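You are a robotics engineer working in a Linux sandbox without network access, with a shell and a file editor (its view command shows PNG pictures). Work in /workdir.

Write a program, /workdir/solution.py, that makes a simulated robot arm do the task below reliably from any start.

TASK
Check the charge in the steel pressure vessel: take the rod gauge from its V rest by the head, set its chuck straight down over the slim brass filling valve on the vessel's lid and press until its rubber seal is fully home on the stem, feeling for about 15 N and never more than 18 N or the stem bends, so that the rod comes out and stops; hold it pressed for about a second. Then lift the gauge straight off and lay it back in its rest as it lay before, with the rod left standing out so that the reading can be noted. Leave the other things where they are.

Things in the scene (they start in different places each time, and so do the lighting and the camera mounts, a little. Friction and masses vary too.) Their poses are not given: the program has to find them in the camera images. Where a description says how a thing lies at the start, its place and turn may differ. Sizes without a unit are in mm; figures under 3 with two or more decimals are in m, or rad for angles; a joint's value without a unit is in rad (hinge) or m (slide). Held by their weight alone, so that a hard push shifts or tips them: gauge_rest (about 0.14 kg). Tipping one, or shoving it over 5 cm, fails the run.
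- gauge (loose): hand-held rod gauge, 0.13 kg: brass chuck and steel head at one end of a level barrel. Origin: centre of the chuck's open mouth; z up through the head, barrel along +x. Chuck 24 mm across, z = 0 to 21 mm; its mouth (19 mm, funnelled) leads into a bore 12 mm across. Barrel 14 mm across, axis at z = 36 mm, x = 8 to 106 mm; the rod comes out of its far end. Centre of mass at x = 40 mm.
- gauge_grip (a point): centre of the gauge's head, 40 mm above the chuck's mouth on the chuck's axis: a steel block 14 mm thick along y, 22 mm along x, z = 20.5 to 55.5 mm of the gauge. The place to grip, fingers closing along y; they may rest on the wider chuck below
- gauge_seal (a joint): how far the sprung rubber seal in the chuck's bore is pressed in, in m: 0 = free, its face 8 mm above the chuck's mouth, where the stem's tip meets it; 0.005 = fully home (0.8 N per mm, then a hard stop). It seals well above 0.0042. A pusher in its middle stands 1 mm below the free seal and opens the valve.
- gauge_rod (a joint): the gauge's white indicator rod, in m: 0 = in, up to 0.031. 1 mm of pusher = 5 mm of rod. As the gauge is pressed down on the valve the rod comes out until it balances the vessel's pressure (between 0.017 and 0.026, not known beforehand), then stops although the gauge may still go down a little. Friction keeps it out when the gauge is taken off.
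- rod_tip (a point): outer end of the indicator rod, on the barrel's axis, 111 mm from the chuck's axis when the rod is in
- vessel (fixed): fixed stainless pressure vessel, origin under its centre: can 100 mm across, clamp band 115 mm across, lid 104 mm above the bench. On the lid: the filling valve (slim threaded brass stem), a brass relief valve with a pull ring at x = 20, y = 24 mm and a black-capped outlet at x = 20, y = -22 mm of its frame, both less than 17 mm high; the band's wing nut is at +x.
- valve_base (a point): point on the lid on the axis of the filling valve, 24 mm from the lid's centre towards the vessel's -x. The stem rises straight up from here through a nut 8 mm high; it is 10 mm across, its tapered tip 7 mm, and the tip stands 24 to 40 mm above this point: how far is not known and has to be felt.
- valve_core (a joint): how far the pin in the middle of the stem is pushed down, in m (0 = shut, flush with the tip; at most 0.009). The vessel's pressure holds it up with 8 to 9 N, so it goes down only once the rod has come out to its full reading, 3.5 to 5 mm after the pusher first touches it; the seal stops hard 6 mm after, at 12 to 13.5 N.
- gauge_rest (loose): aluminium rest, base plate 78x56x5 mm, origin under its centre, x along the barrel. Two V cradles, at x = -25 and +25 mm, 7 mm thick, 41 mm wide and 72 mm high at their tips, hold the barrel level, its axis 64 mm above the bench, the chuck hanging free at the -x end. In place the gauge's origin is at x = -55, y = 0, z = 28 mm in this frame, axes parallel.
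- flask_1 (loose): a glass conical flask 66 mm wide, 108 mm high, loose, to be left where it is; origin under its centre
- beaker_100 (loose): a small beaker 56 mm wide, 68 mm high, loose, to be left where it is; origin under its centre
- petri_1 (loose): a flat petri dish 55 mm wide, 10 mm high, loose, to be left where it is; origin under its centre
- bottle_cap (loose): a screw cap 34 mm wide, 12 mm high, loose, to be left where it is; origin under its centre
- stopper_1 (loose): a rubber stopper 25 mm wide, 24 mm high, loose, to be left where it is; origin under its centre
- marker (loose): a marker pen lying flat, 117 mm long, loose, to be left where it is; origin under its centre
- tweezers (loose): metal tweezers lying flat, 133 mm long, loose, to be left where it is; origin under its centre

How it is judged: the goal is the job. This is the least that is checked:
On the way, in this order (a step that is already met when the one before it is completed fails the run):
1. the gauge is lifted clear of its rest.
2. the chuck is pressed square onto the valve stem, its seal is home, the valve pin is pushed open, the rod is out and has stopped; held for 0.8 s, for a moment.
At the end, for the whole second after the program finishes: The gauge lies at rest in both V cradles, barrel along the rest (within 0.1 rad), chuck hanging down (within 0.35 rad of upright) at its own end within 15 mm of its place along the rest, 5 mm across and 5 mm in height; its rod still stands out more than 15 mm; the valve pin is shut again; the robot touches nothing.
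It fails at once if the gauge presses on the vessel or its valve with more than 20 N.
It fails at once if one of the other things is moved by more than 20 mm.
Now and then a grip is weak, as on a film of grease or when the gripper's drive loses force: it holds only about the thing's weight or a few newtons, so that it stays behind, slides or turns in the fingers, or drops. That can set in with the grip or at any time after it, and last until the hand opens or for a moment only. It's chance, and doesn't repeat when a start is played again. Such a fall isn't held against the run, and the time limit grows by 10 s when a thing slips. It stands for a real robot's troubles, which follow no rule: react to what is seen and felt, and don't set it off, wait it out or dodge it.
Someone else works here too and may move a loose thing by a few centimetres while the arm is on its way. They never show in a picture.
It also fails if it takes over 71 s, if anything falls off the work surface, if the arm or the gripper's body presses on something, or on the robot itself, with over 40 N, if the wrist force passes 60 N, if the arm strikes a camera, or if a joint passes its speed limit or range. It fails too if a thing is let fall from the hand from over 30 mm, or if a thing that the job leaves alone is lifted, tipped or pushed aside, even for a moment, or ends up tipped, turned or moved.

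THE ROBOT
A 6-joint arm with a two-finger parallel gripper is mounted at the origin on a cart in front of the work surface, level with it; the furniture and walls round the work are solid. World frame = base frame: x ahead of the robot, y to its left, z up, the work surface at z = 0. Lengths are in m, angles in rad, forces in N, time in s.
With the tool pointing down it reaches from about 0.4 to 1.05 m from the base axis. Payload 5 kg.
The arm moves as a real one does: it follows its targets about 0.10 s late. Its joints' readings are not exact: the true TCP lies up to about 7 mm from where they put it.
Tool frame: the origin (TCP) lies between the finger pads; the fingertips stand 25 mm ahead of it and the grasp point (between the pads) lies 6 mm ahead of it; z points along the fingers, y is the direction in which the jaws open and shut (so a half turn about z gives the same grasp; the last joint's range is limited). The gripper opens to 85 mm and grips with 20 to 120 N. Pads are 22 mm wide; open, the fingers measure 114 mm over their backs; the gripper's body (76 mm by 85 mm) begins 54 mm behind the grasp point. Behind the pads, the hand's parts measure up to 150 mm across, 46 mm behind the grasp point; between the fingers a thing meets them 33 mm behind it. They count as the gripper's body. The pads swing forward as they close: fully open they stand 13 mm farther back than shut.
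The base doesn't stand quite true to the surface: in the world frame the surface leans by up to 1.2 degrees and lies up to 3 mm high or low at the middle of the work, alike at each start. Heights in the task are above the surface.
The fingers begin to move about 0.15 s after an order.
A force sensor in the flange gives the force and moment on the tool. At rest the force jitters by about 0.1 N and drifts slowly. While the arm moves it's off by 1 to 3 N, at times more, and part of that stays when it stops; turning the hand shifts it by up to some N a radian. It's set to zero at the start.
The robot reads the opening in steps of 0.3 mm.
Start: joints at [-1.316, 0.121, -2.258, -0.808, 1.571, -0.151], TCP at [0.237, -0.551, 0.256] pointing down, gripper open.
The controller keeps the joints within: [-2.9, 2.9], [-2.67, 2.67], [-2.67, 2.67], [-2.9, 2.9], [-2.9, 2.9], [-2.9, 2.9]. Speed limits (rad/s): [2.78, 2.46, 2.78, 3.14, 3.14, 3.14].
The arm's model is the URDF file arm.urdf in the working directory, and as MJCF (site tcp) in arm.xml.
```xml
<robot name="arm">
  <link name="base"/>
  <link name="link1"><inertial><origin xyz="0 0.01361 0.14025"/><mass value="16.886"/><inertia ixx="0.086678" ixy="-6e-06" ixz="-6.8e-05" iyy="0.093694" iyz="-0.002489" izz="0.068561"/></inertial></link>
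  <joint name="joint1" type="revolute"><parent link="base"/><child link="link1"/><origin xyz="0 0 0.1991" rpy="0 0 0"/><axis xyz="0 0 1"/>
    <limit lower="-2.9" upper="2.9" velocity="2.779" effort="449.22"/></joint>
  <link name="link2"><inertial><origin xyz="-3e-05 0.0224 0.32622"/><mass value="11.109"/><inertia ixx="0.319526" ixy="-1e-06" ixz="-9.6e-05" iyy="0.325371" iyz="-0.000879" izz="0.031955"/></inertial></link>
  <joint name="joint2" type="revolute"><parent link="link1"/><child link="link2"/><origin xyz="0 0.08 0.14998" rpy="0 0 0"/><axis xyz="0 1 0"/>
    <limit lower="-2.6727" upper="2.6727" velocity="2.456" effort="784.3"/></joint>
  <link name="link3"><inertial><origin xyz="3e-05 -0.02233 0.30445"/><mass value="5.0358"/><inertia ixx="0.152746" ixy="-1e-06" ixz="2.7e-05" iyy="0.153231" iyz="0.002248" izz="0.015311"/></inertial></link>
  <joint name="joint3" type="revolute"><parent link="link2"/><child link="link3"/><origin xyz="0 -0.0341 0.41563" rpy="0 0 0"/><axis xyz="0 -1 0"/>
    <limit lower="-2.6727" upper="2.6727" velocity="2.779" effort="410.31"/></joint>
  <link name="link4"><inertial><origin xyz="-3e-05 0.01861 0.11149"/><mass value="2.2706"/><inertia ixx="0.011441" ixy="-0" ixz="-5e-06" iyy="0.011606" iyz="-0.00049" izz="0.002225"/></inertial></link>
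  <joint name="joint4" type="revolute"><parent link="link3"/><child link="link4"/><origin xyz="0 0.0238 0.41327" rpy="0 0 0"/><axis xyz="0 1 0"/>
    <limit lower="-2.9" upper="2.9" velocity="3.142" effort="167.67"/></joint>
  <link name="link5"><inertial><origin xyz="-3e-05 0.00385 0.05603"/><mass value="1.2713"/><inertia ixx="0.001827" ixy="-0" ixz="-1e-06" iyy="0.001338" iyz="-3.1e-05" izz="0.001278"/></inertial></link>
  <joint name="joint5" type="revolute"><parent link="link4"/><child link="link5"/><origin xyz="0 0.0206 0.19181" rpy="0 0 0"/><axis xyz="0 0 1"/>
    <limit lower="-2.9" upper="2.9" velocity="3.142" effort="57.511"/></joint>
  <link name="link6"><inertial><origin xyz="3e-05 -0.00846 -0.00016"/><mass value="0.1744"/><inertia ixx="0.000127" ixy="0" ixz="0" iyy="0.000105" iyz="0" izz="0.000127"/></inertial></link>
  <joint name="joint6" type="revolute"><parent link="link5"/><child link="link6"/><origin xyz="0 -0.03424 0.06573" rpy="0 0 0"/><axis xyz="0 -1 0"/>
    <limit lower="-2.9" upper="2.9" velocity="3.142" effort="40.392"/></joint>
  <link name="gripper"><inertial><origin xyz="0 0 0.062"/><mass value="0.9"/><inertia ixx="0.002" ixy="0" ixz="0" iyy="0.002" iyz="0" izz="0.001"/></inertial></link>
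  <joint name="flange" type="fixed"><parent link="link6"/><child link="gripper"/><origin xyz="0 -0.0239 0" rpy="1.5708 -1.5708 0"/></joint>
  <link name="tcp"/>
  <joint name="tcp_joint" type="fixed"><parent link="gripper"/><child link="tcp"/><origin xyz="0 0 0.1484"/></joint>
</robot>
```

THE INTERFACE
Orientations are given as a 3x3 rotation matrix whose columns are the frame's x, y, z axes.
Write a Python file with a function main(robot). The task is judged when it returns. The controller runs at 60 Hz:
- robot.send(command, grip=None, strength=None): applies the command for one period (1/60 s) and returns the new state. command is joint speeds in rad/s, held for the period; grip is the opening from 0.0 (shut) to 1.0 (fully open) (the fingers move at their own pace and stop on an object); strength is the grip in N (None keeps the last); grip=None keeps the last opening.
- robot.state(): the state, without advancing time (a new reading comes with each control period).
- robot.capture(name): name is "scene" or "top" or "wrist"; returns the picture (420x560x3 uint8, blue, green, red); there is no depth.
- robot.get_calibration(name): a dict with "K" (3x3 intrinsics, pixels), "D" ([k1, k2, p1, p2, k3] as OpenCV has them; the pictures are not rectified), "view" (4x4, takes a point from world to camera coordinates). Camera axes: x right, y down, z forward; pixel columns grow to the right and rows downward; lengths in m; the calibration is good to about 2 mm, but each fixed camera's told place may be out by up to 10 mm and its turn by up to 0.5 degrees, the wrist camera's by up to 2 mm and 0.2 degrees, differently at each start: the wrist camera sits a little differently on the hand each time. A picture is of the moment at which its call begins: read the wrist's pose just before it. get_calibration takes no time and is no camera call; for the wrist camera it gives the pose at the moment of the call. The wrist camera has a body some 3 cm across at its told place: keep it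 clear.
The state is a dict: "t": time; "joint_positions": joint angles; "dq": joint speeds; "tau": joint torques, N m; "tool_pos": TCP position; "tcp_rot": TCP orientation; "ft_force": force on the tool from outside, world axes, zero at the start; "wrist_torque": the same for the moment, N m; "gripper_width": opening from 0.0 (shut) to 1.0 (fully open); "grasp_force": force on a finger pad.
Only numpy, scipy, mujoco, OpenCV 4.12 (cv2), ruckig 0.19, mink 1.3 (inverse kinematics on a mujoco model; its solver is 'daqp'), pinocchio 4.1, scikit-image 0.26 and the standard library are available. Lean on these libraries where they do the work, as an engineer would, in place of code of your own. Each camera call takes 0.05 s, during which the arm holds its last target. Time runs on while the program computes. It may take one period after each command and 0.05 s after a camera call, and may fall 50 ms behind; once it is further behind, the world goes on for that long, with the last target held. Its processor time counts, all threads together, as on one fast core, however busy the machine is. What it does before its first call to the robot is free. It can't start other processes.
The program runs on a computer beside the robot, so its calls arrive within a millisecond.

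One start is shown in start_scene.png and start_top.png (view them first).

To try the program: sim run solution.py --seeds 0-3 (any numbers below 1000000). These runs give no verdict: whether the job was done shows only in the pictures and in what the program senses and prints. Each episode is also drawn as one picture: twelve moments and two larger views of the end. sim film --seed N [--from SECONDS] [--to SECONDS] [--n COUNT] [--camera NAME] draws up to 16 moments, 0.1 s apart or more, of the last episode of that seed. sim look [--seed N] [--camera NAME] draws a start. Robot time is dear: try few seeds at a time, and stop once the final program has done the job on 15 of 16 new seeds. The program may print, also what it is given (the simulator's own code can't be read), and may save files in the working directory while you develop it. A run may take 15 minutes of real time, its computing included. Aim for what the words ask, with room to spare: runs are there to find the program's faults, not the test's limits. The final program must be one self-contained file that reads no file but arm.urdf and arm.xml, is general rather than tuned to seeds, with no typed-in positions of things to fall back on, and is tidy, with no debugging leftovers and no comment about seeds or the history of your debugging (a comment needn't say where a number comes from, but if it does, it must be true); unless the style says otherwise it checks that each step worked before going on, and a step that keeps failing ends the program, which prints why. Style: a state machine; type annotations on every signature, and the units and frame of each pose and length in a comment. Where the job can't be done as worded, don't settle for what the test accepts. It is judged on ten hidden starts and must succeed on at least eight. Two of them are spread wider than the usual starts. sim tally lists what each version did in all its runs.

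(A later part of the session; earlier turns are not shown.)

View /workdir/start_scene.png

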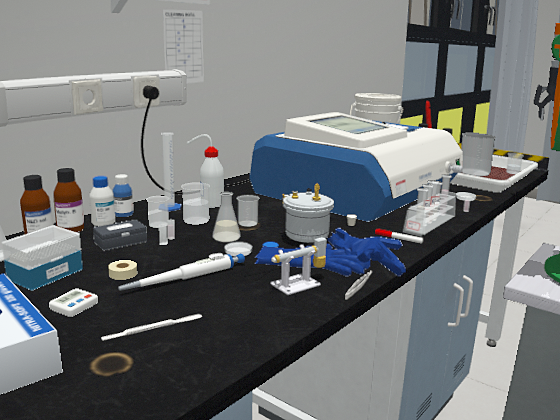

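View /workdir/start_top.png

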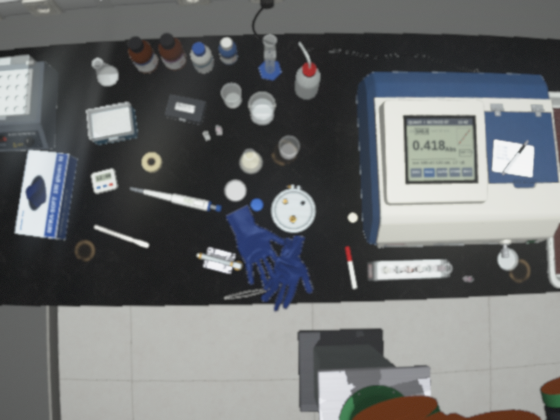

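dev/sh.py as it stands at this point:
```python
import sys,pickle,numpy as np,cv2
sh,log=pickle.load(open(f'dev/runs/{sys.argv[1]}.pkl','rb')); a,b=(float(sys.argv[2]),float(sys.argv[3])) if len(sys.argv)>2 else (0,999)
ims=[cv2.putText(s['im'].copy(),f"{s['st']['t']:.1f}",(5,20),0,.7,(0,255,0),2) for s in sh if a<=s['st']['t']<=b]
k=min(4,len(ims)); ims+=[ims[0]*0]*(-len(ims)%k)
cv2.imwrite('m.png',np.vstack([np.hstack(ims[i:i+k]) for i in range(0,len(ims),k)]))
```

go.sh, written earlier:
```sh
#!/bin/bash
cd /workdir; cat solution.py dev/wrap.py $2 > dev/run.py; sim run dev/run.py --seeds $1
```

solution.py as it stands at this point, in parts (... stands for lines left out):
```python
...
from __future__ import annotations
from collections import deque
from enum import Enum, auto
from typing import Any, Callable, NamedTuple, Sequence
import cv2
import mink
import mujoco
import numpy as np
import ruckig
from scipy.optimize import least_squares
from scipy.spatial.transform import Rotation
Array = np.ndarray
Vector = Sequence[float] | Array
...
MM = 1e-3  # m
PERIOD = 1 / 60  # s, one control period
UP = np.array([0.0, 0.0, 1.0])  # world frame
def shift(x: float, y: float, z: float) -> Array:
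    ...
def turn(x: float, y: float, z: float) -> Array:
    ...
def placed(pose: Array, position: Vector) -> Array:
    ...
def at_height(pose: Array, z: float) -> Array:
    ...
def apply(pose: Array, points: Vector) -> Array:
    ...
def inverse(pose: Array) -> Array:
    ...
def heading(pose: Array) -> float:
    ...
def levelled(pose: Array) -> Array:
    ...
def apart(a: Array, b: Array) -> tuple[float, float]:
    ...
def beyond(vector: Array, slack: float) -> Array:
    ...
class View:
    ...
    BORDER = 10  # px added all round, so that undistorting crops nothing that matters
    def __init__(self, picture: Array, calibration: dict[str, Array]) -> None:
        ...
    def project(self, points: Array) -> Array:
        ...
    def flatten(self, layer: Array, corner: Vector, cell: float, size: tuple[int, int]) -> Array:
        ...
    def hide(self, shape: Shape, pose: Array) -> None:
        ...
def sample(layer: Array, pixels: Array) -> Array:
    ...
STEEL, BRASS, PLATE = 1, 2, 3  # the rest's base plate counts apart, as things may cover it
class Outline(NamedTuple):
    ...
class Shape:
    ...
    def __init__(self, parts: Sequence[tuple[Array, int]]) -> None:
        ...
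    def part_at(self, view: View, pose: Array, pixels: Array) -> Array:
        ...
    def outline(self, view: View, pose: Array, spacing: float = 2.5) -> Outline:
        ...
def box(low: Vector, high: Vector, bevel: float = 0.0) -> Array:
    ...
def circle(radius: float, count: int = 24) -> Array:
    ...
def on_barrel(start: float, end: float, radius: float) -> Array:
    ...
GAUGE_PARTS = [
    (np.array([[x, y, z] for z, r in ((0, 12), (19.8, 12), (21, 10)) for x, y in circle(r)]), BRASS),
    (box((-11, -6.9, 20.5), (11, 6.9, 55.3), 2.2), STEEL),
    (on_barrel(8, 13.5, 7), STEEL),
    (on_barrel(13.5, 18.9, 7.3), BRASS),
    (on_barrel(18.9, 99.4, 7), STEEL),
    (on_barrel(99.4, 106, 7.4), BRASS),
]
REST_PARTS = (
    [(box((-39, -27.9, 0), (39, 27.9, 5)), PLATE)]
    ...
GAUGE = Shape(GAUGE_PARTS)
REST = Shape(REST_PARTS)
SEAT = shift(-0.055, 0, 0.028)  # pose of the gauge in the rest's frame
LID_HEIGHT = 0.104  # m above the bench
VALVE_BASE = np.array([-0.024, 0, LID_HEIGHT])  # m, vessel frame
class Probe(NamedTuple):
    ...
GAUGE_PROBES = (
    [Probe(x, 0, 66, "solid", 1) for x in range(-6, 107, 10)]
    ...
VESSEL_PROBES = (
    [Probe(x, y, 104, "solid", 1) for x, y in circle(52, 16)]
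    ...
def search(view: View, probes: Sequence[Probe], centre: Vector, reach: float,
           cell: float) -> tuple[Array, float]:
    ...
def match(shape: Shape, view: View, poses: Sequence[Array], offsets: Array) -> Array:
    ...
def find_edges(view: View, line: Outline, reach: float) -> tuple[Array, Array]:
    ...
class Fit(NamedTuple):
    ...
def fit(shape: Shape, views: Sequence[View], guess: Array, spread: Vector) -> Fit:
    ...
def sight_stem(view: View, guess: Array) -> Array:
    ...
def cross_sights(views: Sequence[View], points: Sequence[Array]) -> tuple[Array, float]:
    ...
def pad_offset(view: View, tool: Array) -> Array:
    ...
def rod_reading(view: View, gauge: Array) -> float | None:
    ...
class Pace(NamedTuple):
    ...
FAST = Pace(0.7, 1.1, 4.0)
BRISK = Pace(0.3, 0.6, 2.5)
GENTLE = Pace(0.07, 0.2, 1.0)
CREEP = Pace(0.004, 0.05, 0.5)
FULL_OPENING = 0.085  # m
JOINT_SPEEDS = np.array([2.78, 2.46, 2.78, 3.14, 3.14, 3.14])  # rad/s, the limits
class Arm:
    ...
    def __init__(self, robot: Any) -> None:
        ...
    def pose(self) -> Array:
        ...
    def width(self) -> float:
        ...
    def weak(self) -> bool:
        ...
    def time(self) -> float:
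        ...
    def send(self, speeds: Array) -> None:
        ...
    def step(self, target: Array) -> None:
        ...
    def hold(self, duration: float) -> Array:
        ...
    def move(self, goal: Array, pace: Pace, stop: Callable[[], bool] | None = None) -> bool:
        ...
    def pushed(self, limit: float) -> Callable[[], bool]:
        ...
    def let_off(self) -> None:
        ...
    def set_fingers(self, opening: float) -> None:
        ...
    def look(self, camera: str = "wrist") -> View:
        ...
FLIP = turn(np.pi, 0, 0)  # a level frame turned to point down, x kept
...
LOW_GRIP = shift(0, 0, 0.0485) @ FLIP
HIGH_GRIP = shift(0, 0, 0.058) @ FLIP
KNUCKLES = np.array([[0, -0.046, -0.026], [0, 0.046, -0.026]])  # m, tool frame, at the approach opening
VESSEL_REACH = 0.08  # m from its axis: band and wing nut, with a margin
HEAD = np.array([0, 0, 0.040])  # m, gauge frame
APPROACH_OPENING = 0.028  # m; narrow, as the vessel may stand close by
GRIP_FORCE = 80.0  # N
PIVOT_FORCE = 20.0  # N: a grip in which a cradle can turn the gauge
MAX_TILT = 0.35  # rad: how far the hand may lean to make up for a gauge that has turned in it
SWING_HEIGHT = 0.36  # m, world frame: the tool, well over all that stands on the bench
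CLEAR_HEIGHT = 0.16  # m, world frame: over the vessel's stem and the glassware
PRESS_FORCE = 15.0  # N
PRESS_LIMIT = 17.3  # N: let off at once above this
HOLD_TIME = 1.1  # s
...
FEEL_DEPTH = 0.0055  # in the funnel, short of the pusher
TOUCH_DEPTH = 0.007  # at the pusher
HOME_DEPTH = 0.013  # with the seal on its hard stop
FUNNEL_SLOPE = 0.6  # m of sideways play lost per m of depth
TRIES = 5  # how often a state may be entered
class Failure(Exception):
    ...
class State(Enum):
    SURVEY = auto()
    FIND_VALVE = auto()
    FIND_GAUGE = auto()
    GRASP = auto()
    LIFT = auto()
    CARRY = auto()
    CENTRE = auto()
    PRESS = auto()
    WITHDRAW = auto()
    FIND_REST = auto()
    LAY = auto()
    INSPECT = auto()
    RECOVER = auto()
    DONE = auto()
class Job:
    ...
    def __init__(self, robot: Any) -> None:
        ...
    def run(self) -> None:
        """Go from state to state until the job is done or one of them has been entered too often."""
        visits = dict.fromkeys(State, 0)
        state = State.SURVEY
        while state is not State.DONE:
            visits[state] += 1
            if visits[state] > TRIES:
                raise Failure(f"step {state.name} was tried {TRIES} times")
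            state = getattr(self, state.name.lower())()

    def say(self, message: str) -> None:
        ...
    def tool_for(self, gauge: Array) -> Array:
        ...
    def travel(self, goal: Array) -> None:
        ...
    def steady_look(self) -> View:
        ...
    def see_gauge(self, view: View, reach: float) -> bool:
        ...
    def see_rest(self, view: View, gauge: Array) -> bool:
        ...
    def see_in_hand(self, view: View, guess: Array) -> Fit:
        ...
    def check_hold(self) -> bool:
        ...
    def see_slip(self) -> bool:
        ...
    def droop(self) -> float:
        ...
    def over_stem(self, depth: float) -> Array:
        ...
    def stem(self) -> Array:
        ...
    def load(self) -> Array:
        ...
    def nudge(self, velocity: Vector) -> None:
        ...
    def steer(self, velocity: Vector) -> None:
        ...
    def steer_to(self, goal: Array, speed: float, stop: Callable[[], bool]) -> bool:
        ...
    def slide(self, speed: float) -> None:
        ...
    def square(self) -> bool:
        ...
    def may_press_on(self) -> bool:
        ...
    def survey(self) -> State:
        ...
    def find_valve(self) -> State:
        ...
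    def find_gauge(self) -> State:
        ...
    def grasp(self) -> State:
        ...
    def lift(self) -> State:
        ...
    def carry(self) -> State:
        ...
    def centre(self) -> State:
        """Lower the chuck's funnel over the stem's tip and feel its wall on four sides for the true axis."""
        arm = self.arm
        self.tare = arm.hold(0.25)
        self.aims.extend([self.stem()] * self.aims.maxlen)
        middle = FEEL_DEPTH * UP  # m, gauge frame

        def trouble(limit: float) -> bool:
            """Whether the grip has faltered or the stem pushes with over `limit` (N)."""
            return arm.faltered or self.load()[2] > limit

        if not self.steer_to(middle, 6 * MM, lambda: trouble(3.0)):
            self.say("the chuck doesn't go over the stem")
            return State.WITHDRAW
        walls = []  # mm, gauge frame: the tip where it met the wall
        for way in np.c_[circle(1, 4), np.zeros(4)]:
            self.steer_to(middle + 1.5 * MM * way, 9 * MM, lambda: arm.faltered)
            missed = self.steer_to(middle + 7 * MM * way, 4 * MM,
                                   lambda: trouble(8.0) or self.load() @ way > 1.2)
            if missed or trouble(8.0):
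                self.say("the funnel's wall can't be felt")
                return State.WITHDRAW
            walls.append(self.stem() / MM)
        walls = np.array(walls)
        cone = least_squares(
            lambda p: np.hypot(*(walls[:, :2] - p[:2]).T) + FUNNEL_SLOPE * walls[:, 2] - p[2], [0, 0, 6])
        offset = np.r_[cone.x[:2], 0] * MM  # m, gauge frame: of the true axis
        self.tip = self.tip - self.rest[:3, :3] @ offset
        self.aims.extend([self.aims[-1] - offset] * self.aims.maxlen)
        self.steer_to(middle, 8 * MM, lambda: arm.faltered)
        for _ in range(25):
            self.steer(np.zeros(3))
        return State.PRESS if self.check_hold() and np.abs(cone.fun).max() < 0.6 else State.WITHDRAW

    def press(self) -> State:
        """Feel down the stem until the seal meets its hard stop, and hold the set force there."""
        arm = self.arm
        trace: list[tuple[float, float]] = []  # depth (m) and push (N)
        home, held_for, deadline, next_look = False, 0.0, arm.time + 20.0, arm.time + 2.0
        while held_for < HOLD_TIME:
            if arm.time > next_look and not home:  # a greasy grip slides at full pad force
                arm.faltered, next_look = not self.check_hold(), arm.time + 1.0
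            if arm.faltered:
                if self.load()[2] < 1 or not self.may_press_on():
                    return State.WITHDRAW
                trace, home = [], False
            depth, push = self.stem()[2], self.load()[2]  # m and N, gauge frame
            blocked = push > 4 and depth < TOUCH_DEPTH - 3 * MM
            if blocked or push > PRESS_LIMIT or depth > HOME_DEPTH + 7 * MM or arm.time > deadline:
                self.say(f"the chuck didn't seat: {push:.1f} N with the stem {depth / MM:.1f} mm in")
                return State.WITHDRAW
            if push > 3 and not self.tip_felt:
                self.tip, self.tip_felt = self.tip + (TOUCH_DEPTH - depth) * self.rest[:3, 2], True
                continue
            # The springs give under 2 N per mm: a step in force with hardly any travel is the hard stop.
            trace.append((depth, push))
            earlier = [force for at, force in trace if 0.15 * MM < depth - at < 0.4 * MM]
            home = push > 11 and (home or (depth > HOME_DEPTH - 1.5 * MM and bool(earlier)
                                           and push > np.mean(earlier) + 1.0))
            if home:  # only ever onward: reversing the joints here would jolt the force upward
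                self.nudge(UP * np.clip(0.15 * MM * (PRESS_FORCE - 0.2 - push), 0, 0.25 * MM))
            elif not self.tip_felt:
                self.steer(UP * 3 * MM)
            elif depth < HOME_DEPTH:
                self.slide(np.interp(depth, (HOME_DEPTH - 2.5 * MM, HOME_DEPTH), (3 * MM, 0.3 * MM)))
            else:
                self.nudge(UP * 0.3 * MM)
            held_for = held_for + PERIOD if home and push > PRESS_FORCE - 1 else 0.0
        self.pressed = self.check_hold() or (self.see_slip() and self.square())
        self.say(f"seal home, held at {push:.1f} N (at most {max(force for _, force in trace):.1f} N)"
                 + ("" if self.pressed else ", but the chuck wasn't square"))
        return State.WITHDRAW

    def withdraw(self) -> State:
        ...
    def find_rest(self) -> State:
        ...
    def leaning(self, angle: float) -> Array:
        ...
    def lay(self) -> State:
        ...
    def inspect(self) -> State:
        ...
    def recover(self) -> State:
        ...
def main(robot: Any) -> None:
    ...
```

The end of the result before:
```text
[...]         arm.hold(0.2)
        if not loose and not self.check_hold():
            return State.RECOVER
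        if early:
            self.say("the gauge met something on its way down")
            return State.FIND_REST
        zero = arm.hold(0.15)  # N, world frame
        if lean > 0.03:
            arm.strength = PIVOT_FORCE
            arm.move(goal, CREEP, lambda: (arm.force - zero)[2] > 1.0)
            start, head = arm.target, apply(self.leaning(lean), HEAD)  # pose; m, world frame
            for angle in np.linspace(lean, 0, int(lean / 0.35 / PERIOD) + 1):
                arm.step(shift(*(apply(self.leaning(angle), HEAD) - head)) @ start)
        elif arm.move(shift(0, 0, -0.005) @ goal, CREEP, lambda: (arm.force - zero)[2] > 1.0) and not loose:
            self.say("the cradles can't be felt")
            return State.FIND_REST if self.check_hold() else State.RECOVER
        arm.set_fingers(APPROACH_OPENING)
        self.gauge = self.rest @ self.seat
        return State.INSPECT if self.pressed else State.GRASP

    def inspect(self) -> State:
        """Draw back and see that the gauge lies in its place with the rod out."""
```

```bash
cd /workdir && python - <<'E'
s=open('solution.py').read()
def rep(a,b,n=1):
    global s
    assert s.count(a)==n,(a,s.count(a))
    s=s.replace(a,b)
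rep('''        return State.PRESS if self.check_hold() and np.abs(cone.fun).max() < 0.6 else State.WITHDRAW
''','''        if np.abs(cone.fun).max() > 0.6 or not self.check_hold():
            self.say("the stem's axis wasn't felt clearly")
            return State.WITHDRAW
        return State.PRESS
''')
rep('''        cone = least_squares(
''','''        cone = least_squares(  # mm, gauge frame: the axis's x and y, and the play at the mouth
''')
rep('''                if self.load()[2] < 1 or not self.may_press_on():
''','''                if self.load()[2] < 1 or not self.may_press_on():
                    self.say("the grip gave way on the stem")
''')
rep('raise Failure(f"step {state.name} was tried {TRIES} times")','raise Failure(f"step {state.name} was tried {TRIES} times, for the reasons given above")')
open('solution.py','w').write(s)
E
cat > dev/h.py <<'E'

def _hack(job):
    f,g=job.find_gauge,job.find_rest; d=set()
    def a():
        if 1 not in d: d.add(1); job.gauge=shift(.03,.025,0)@job.gauge@turn(0,0,.15)
        return f()
    def b():
        if 2 not in d: d.add(2); job.rest=shift(.03,.025,0)@job.rest@turn(0,0,-.2)
        return g()
    job.find_gauge,job.find_rest=a,b
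E
dev/go.sh 65 dev/h.py; sim run solution.py --seeds 100-103
```

```text
seed 65: ran (45.92 s, 1.57 s of it while the program computed)
  peaks (forces smoothed over 0.04 s; joint_speed as a share of its limit): {'wrist_N': 12.8, 'joint_speed': 0.48}
  printed:
    tag 0648
      3.6 s     [survey] [-0.3 -1.2  0.1]
      6.3 s     [find_valve] [441.9 417.7 131.2]
     10.5 s     [find_gauge] [461.6, 104.3, 25.7, 1.0, 1.1, 71.2][-58.4, 0.3, 28.3, 0.3, 0.7, 0.1]
     12.6 s     [grasp] [-0.3, 0.5, 49.1, 0.0, -0.0, -0.5]
     22.3 s     [centre] [442.3 417.4 131.2]
     29.5 s  seal home, held at 14.7 N (at most 14.9 N)
     29.5 s     [press] [-0.43  0.34 13.52]
     35.3 s     [find_rest] [480.9, 159.0, -3.2, 0.7, 0.4, 71.4]
     44.2 s  gauge back within 0.6 mm of its place; the rod stands out 20 mm
     44.2 s     [inspect] [481.5, 159.0, -3.3, 0.7, 0.4, 72.0][0.0, -0.4, -0.5, -0.4, 0.1, 0.0]
seed 65 drawn, picture: /workdir/pics/film_39_65.png
1 run
seed 100: ran (47.07 s, 1.28 s of it while the program computed)
  peaks (forces smoothed over 0.04 s; joint_speed as a share of its limit): {'wrist_N': 13.35, 'joint_speed': 0.47}
  printed:
     31.6 s  seal home, held at 14.8 N (at most 14.8 N)
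     45.4 s  gauge back within 0.9 mm of its place; the rod stands out 22 mm
seed 101: ran (52.01 s, 1.38 s of it while the program computed)
  peaks (forces smoothed over 0.04 s; joint_speed as a share of its limit): {'wrist_N': 13.14, 'joint_speed': 0.47}
  printed:
     14.0 s  the gauge stayed behind or turned: setting it down to grip it anew
     35.1 s  seal home, held at 14.7 N (at most 14.9 N)
     50.3 s  gauge back within 1.3 mm of its place; the rod stands out 23 mm
seed 102: ran (50.68 s, 1.42 s of it while the program computed)
  peaks (forces smoothed over 0.04 s; joint_speed as a share of its limit): {'wrist_N': 13.55, 'joint_speed': 0.47}
  printed:
      7.8 s  the gauge isn't where it was seen: looking from higher up
     34.7 s  seal home, held at 14.8 N (at most 14.9 N)
     49.0 s  gauge back within 0.9 mm of its place; the rod stands out 23 mm
seed 103: ran (45.18 s, 1.38 s of it while the program computed)
  peaks (forces smoothed over 0.04 s; joint_speed as a share of its limit): {'wrist_N': 13.74, 'joint_speed': 0.5}
  printed:
     29.7 s  seal home, held at 14.7 N (at most 14.9 N)
     43.5 s  gauge back within 0.7 mm of its place; the rod stands out 20 mm
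seed 100 drawn, picture: /workdir/pics/film_43_100.png
seed 101 drawn, picture: /workdir/pics/film_43_101.png
seed 102 drawn, picture: /workdir/pics/film_43_102.png
seed 103 drawn, picture: /workdir/pics/film_43_103.png
4 run
```

View /workdir/pics/film_43_102.png

```bash
cd /workdir && sim film --seed 102 --from 0 --to 12 --n 12 --camera wrist
```

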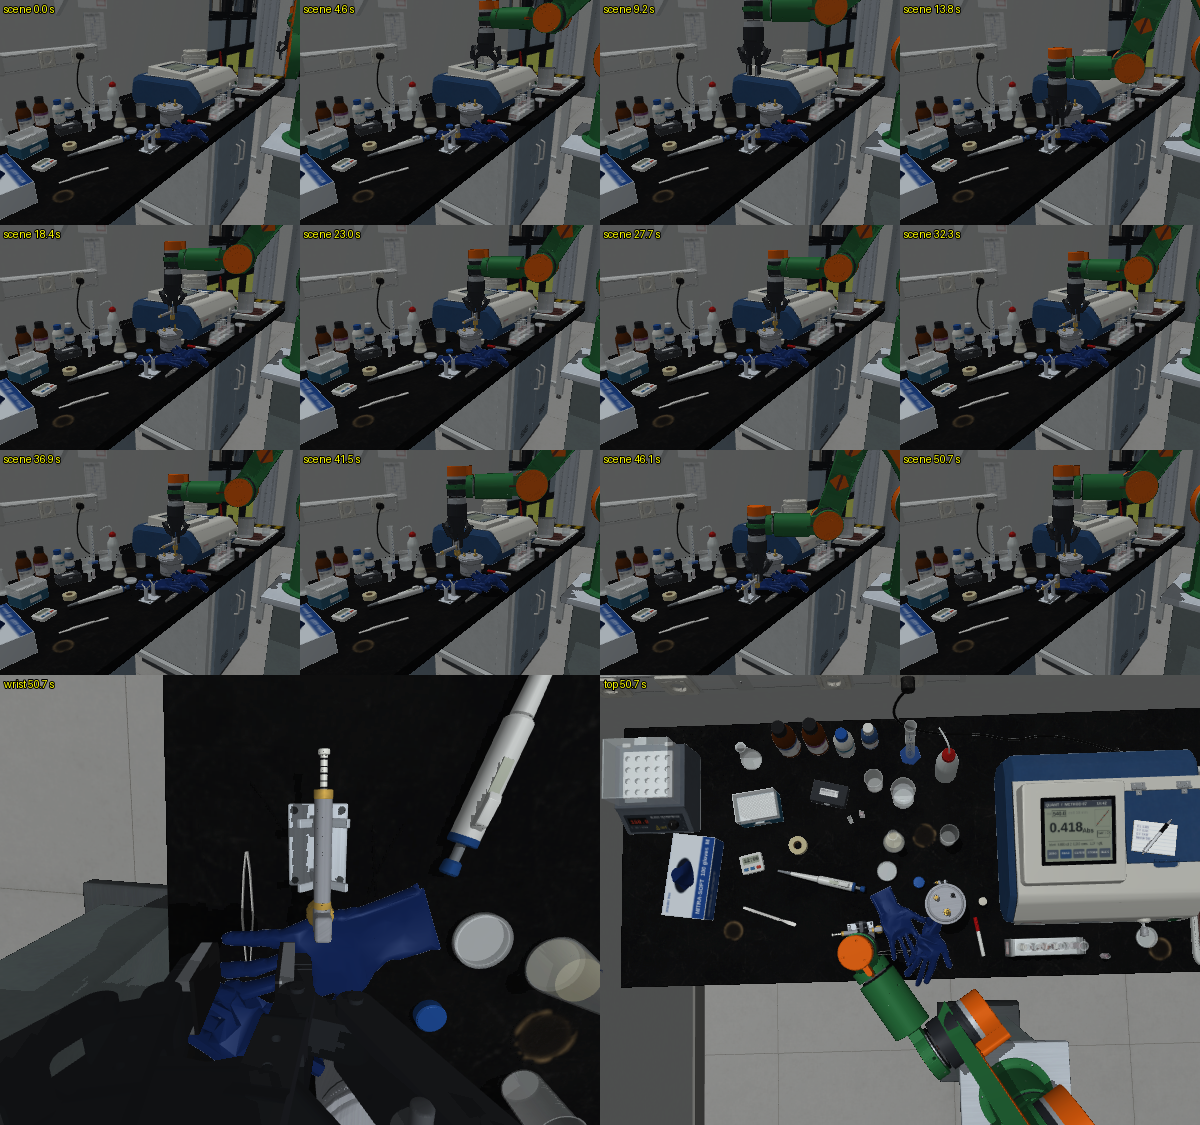

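```text
picture: /workdir/pics/part_1_102.png
```

```bash
cd /workdir && cat > dev/h.py <<'E'

def _hack(job):
    job.grasp=lambda: State.DONE
E
dev/go.sh 102 dev/h.py; python dev/sh.py $(ls -t dev/runs | head -1 | cut -c1-4)
```

View /workdir/m.png

```text
seed 102: ran (11.52 s, 0.23 s of it while the program computed)
  peaks (forces smoothed over 0.04 s; joint_speed as a share of its limit): {'wrist_N': 1.43, 'joint_speed': 0.47}
  printed:
    tag 6926
      3.3 s     [survey] [ 1.  -0.2  2.6]
      6.0 s     [find_valve] [529.4 189.5 133.6]
     10.1 s     [find_gauge] [485.6, 379.0, 22.7, 1.2, 0.3, 95.2][-56.6, 0.3, 28.0, 0.4, -0.2, 0.0]
seed 102 drawn, picture: /workdir/pics/film_44_102.png
1 run
```

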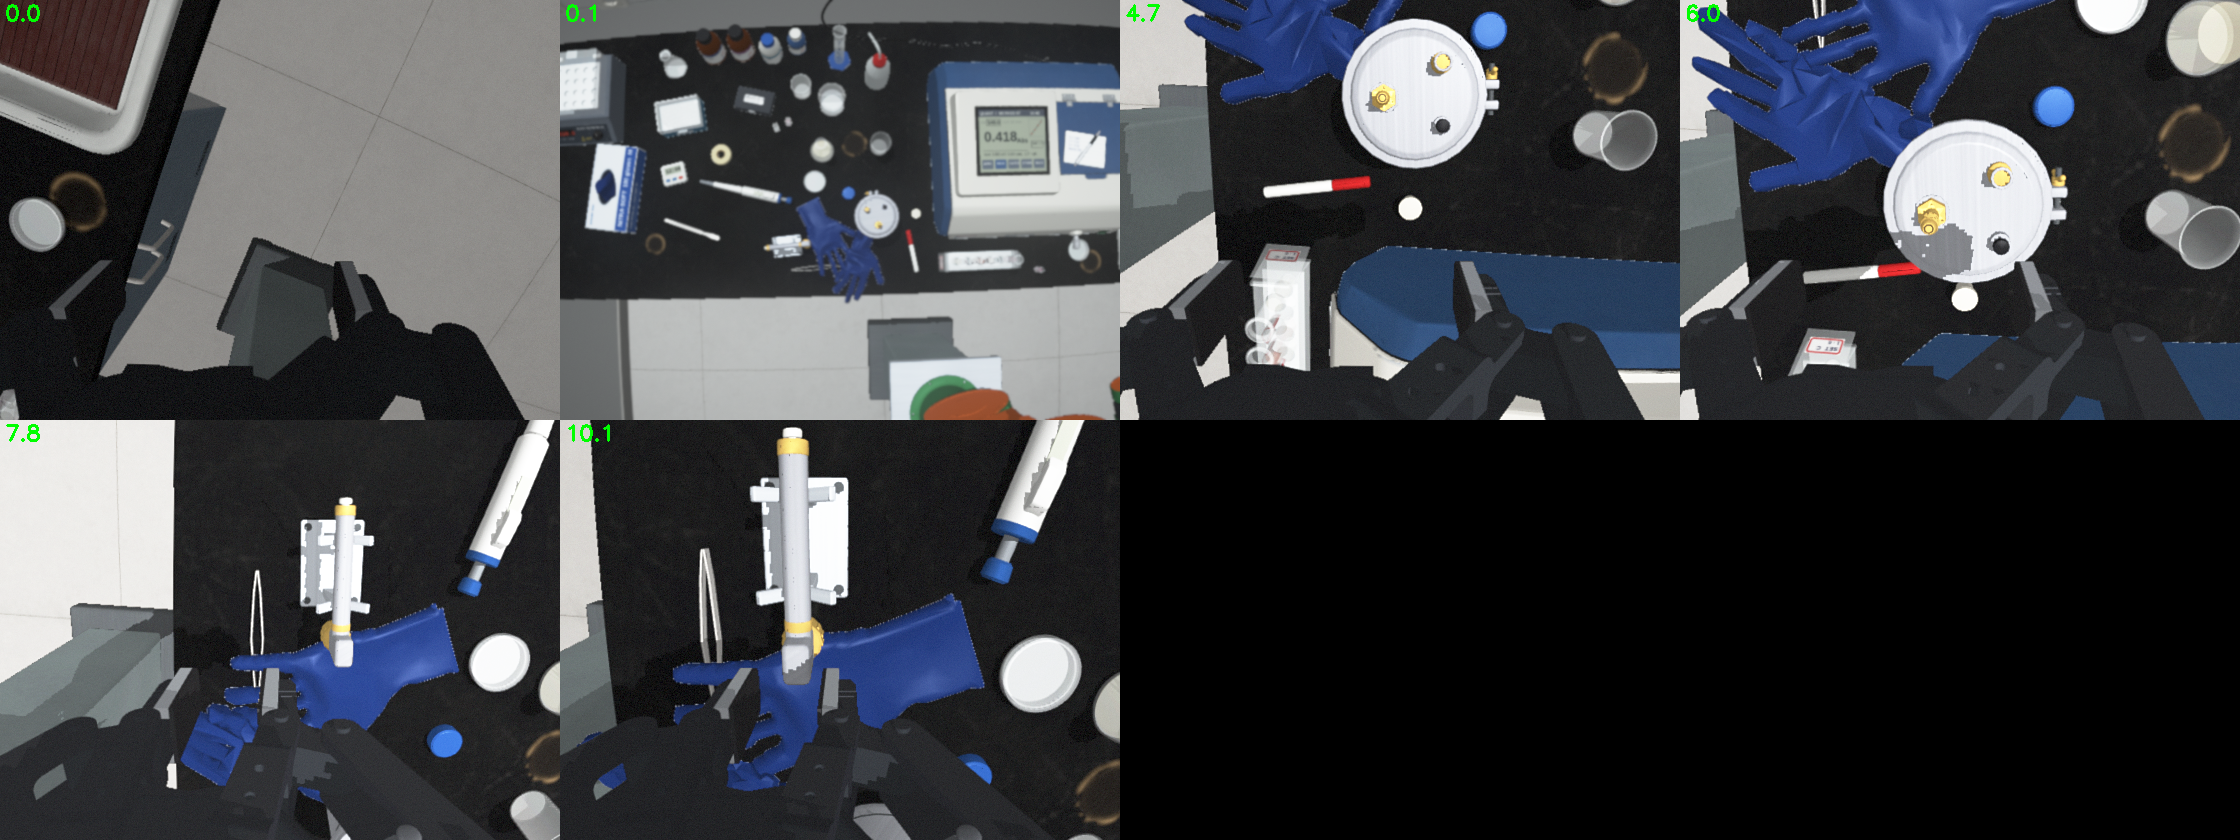

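```bash
cd /workdir && cat > dev/t3.py <<'E'
import sys,pickle,glob; sys.path.insert(0,'.')
from solution import *
def dbg(pose): return str(np.r_[pose[:3, 3] * 1e3, Rotation.from_matrix(pose[:3, :3]).as_euler("xyz", degrees=True)].round(1).tolist())
rng=np.random.default_rng(0)
for f in sorted(glob.glob('dev/runs/*.pkl')):
    sh,log=pickle.load(open(f,'rb'))
    if len(sh)<6: continue
    def tool(s): t=shift(*s['st']['tool_pos']); t[:3,:3]=s['st']['tcp_rot']; return t
    e=pad_offset(View(sh[0]['im'],sh[0]['cal']),tool(sh[0]))
    g,_=search(View(sh[1]['im'],sh[1]['cal']),GAUGE_PROBES,(.6,.3),.4,.003); g=at_height(g,.028)
    out=[]
    for s in (sh[4],sh[5],sh[-1]):
        cal=dict(s['cal']); cal['view']=cal['view']@shift(*(tool(s)[:3,:3]@e)); r=[]
        for k in range(6):
            v=View(np.clip(s['im']+rng.normal(0,1.5,s['im'].shape),0,255).astype(np.uint8),cal)
            guess,_=search(v,GAUGE_PROBES,g[:2,3]+rng.uniform(-.003,.003,2),.08,2*MM); guess=at_height(guess,g[2,3]); g0=guess
            for _ in range(2): seen=fit(GAUGE,[v],guess,(0.01,0.01,0.005,0.03,0.01,0.1)); guess=seen.pose
            r.append(seen.brass_support)
            if s is sh[4] and seen.brass_support<.55: print('    ',dbg(g0),dbg(seen.pose),seen[1:])
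        out.append(f'{min(r):.2f}-{max(r):.2f}')
        if s is sh[4]: g1=seen.pose
        if s is sh[4] and min(r)>.5: g=g1
    print(f[-8:-4],out,dbg(g1))
E
python dev/t3.py
```

```text
     [612.2, 228.8, 28.0, 0.0, 0.0, 100.0] [612.9, 224.8, 21.0, 0.6, 0.5, 95.6] (np.float64(0.4497354497354497), np.float64(0.5454545454545454))
0338 ['0.55-0.96', '0.91-0.93', '0.96-1.00'] [612.8, 224.7, 21.4, 0.6, 0.8, 99.8]
0648 ['0.92-0.94', '0.89-0.95', '0.99-1.00'] [462.4, 103.6, 23.5, 0.4, 0.8, 70.9]
     [567.1, 154.4, 28.0, 0.0, 0.0, 85.0] [571.8, 153.7, 29.5, 0.7, 0.1, 89.6] (np.float64(0.09448818897637795), np.float64(0.0))
     [566.9, 153.3, 28.0, 0.0, 0.0, 85.0] [571.9, 153.6, 30.8, 0.6, -0.0, 90.8] (np.float64(0.09375), np.float64(0.0))
     [567.5, 163.8, 28.0, 0.0, 0.0, 85.0] [571.0, 155.8, 30.7, 0.6, 0.1, 89.3] (np.float64(0.08914728682170543), np.float64(0.0))
     [565.9, 154.7, 28.0, 0.0, 0.0, 85.0] [562.9, 154.8, 26.4, -0.4, -0.1, 80.4] (np.float64(0.024475524475524476), np.float64(0.0))
     [565.7, 155.0, 28.0, 0.0, 0.0, 85.0] [562.8, 155.6, 25.8, -0.2, -0.1, 79.4] (np.float64(0.02112676056338028), np.float64(0.0))
     [567.5, 154.0, 28.0, 0.0, 0.0, 85.0] [571.5, 154.6, 30.7, 0.6, 0.0, 90.0] (np.float64(0.09375), np.float64(0.0))
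0672 ['0.00-0.00', '0.00-0.07', '0.00-0.01'] [571.5, 154.6, 30.7, 0.6, 0.0, 90.0]
0907 ['0.99-0.99', '0.88-0.90', '0.94-0.95'] [445.3, 297.7, 23.2, 0.4, 1.0, 84.3]
1046 ['1.00-1.00', '0.96-0.97', '0.96-0.99'] [513.0, 71.0, 24.6, 0.6, 0.6, 82.4]
1161 ['0.97-0.99', '0.92-0.94', '0.34-0.34'] [645.1, 245.1, 21.2, 0.4, 0.8, 106.9]
1922 ['0.95-0.96', '0.91-0.92', '0.96-0.99'] [595.5, 294.1, 21.8, 0.6, 0.4, 93.3]
     [663.5, 73.9, 28.0, 0.0, 0.0, 75.0] [666.0, 72.6, 22.2, 0.4, 0.6, 74.4] (np.float64(0.4010416666666667), np.float64(0.547945205479452))
     [662.7, 75.1, 28.0, 0.0, 0.0, 75.0] [666.1, 72.6, 22.3, 0.4, 0.6, 74.4] (np.float64(0.390625), np.float64(0.547945205479452))
     [663.8, 73.9, 28.0, 0.0, 0.0, 75.0] [666.0, 72.6, 22.3, 0.4, 0.6, 74.4] (np.float64(0.3958333333333333), np.float64(0.547945205479452))
     [662.8, 73.4, 28.0, 0.0, 0.0, 75.0] [666.1, 72.6, 22.2, 0.4, 0.7, 74.3] (np.float64(0.3958333333333333), np.float64(0.547945205479452))
3384 ['0.55-0.96', '0.96-0.98', '0.22-0.24'] [666.1, 72.6, 22.2, 0.4, 0.7, 74.3]
4342 ['0.97-0.99', '0.93-0.95', '0.00-0.00'] [589.2, 67.0, 22.4, 0.3, 0.6, 75.0]
4432 ['0.96-0.97', '0.83-0.88', '0.12-0.22'] [631.9, 272.1, 21.3, 0.4, 0.8, 114.7]
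4638 ['0.89-0.90', '0.90-0.91', '0.96-0.96'] [536.6, 235.5, 19.4, 1.2, 0.8, 88.1]
5132 ['0.87-0.91', '0.87-0.91', '0.90-0.93'] [512.6, 290.0, 22.1, 0.2, 0.8, 86.2]
     [595.0, 151.5, 28.0, 0.0, 0.0, 110.0] [592.6, 151.0, 22.7, 0.2, 0.5, 105.7] (np.float64(0.35148514851485146), np.float64(0.5))
5897 ['0.50-0.97', '0.90-0.93', '0.17-0.29'] [592.5, 150.8, 22.6, 0.2, 0.5, 111.1]
5979 ['0.97-0.99', '0.94-0.96', '0.96-0.99'] [520.2, 74.1, 24.1, 0.6, 0.4, 94.0]
6858 ['0.86-0.86', '0.87-0.88', '0.89-0.89'] [474.8, 298.5, 22.8, 0.5, 0.6, 77.3]
     [487.5, 382.9, 28.0, 0.0, 0.0, 95.0] [486.5, 379.2, 22.4, 0.5, 0.4, 90.2] (np.float64(0.36787564766839376), np.float64(0.5128205128205128))
6926 ['0.51-0.96', '0.93-0.94', '0.93-0.94'] [486.4, 379.1, 22.3, 0.3, 0.3, 95.2]
7358 ['0.70-1.00', '0.92-0.94', '0.99-0.99'] [560.6, 83.1, 22.9, 0.7, 0.9, 76.6]
     [507.9, 217.4, 28.0, 0.0, 0.0, 90.0] [508.4, 215.3, 34.4, 0.2, -0.1, 94.3] (np.float64(0.07936507936507936), np.float64(0.04838709677419355))
     [513.3, 255.5, 28.0, 0.0, 0.0, 100.0] [512.6, 248.4, 23.4, -0.8, -0.1, 102.0] (np.float64(0.13026819923371646), np.float64(0.0))
     [509.3, 211.0, 28.0, 0.0, 0.0, 90.0] [513.6, 205.5, 22.3, 0.2, -0.0, 89.5] (np.float64(0.07818930041152264), np.float64(0.05128205128205128))
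     [509.0, 212.9, 28.0, 0.0, 0.0, 90.0] [514.1, 207.8, 22.5, -0.3, 0.0, 89.7] (np.float64(0.06882591093117409), np.float64(0.0423728813559322))
     [509.3, 212.0, 28.0, 0.0, 0.0, 90.0] [513.8, 205.3, 21.9, -0.1, 0.0, 89.5] (np.float64(0.07346938775510205), np.float64(0.05))
     [508.3, 215.5, 28.0, 0.0, 0.0, 90.0] [512.2, 214.9, 32.8, 0.3, -0.2, 97.6] (np.float64(0.07569721115537849), np.float64(0.07317073170731707))
7796 ['0.00-0.07', '0.01-0.03', '0.00-0.00'] [512.2, 214.9, 32.8, 0.3, -0.2, 97.6]
8575 ['0.91-0.93', '0.79-0.80', '0.93-0.95'] [502.9, 253.9, 22.5, -0.1, 1.0, 71.2]
8577 ['0.89-0.90', '0.92-0.92', '0.91-0.93'] [434.1, 272.4, 23.1, 0.1, 0.5, 85.1]
9681 ['0.95-0.97', '0.93-0.94', '0.96-0.99'] [563.7, 196.1, 22.7, 0.3, 0.9, 101.9]
```

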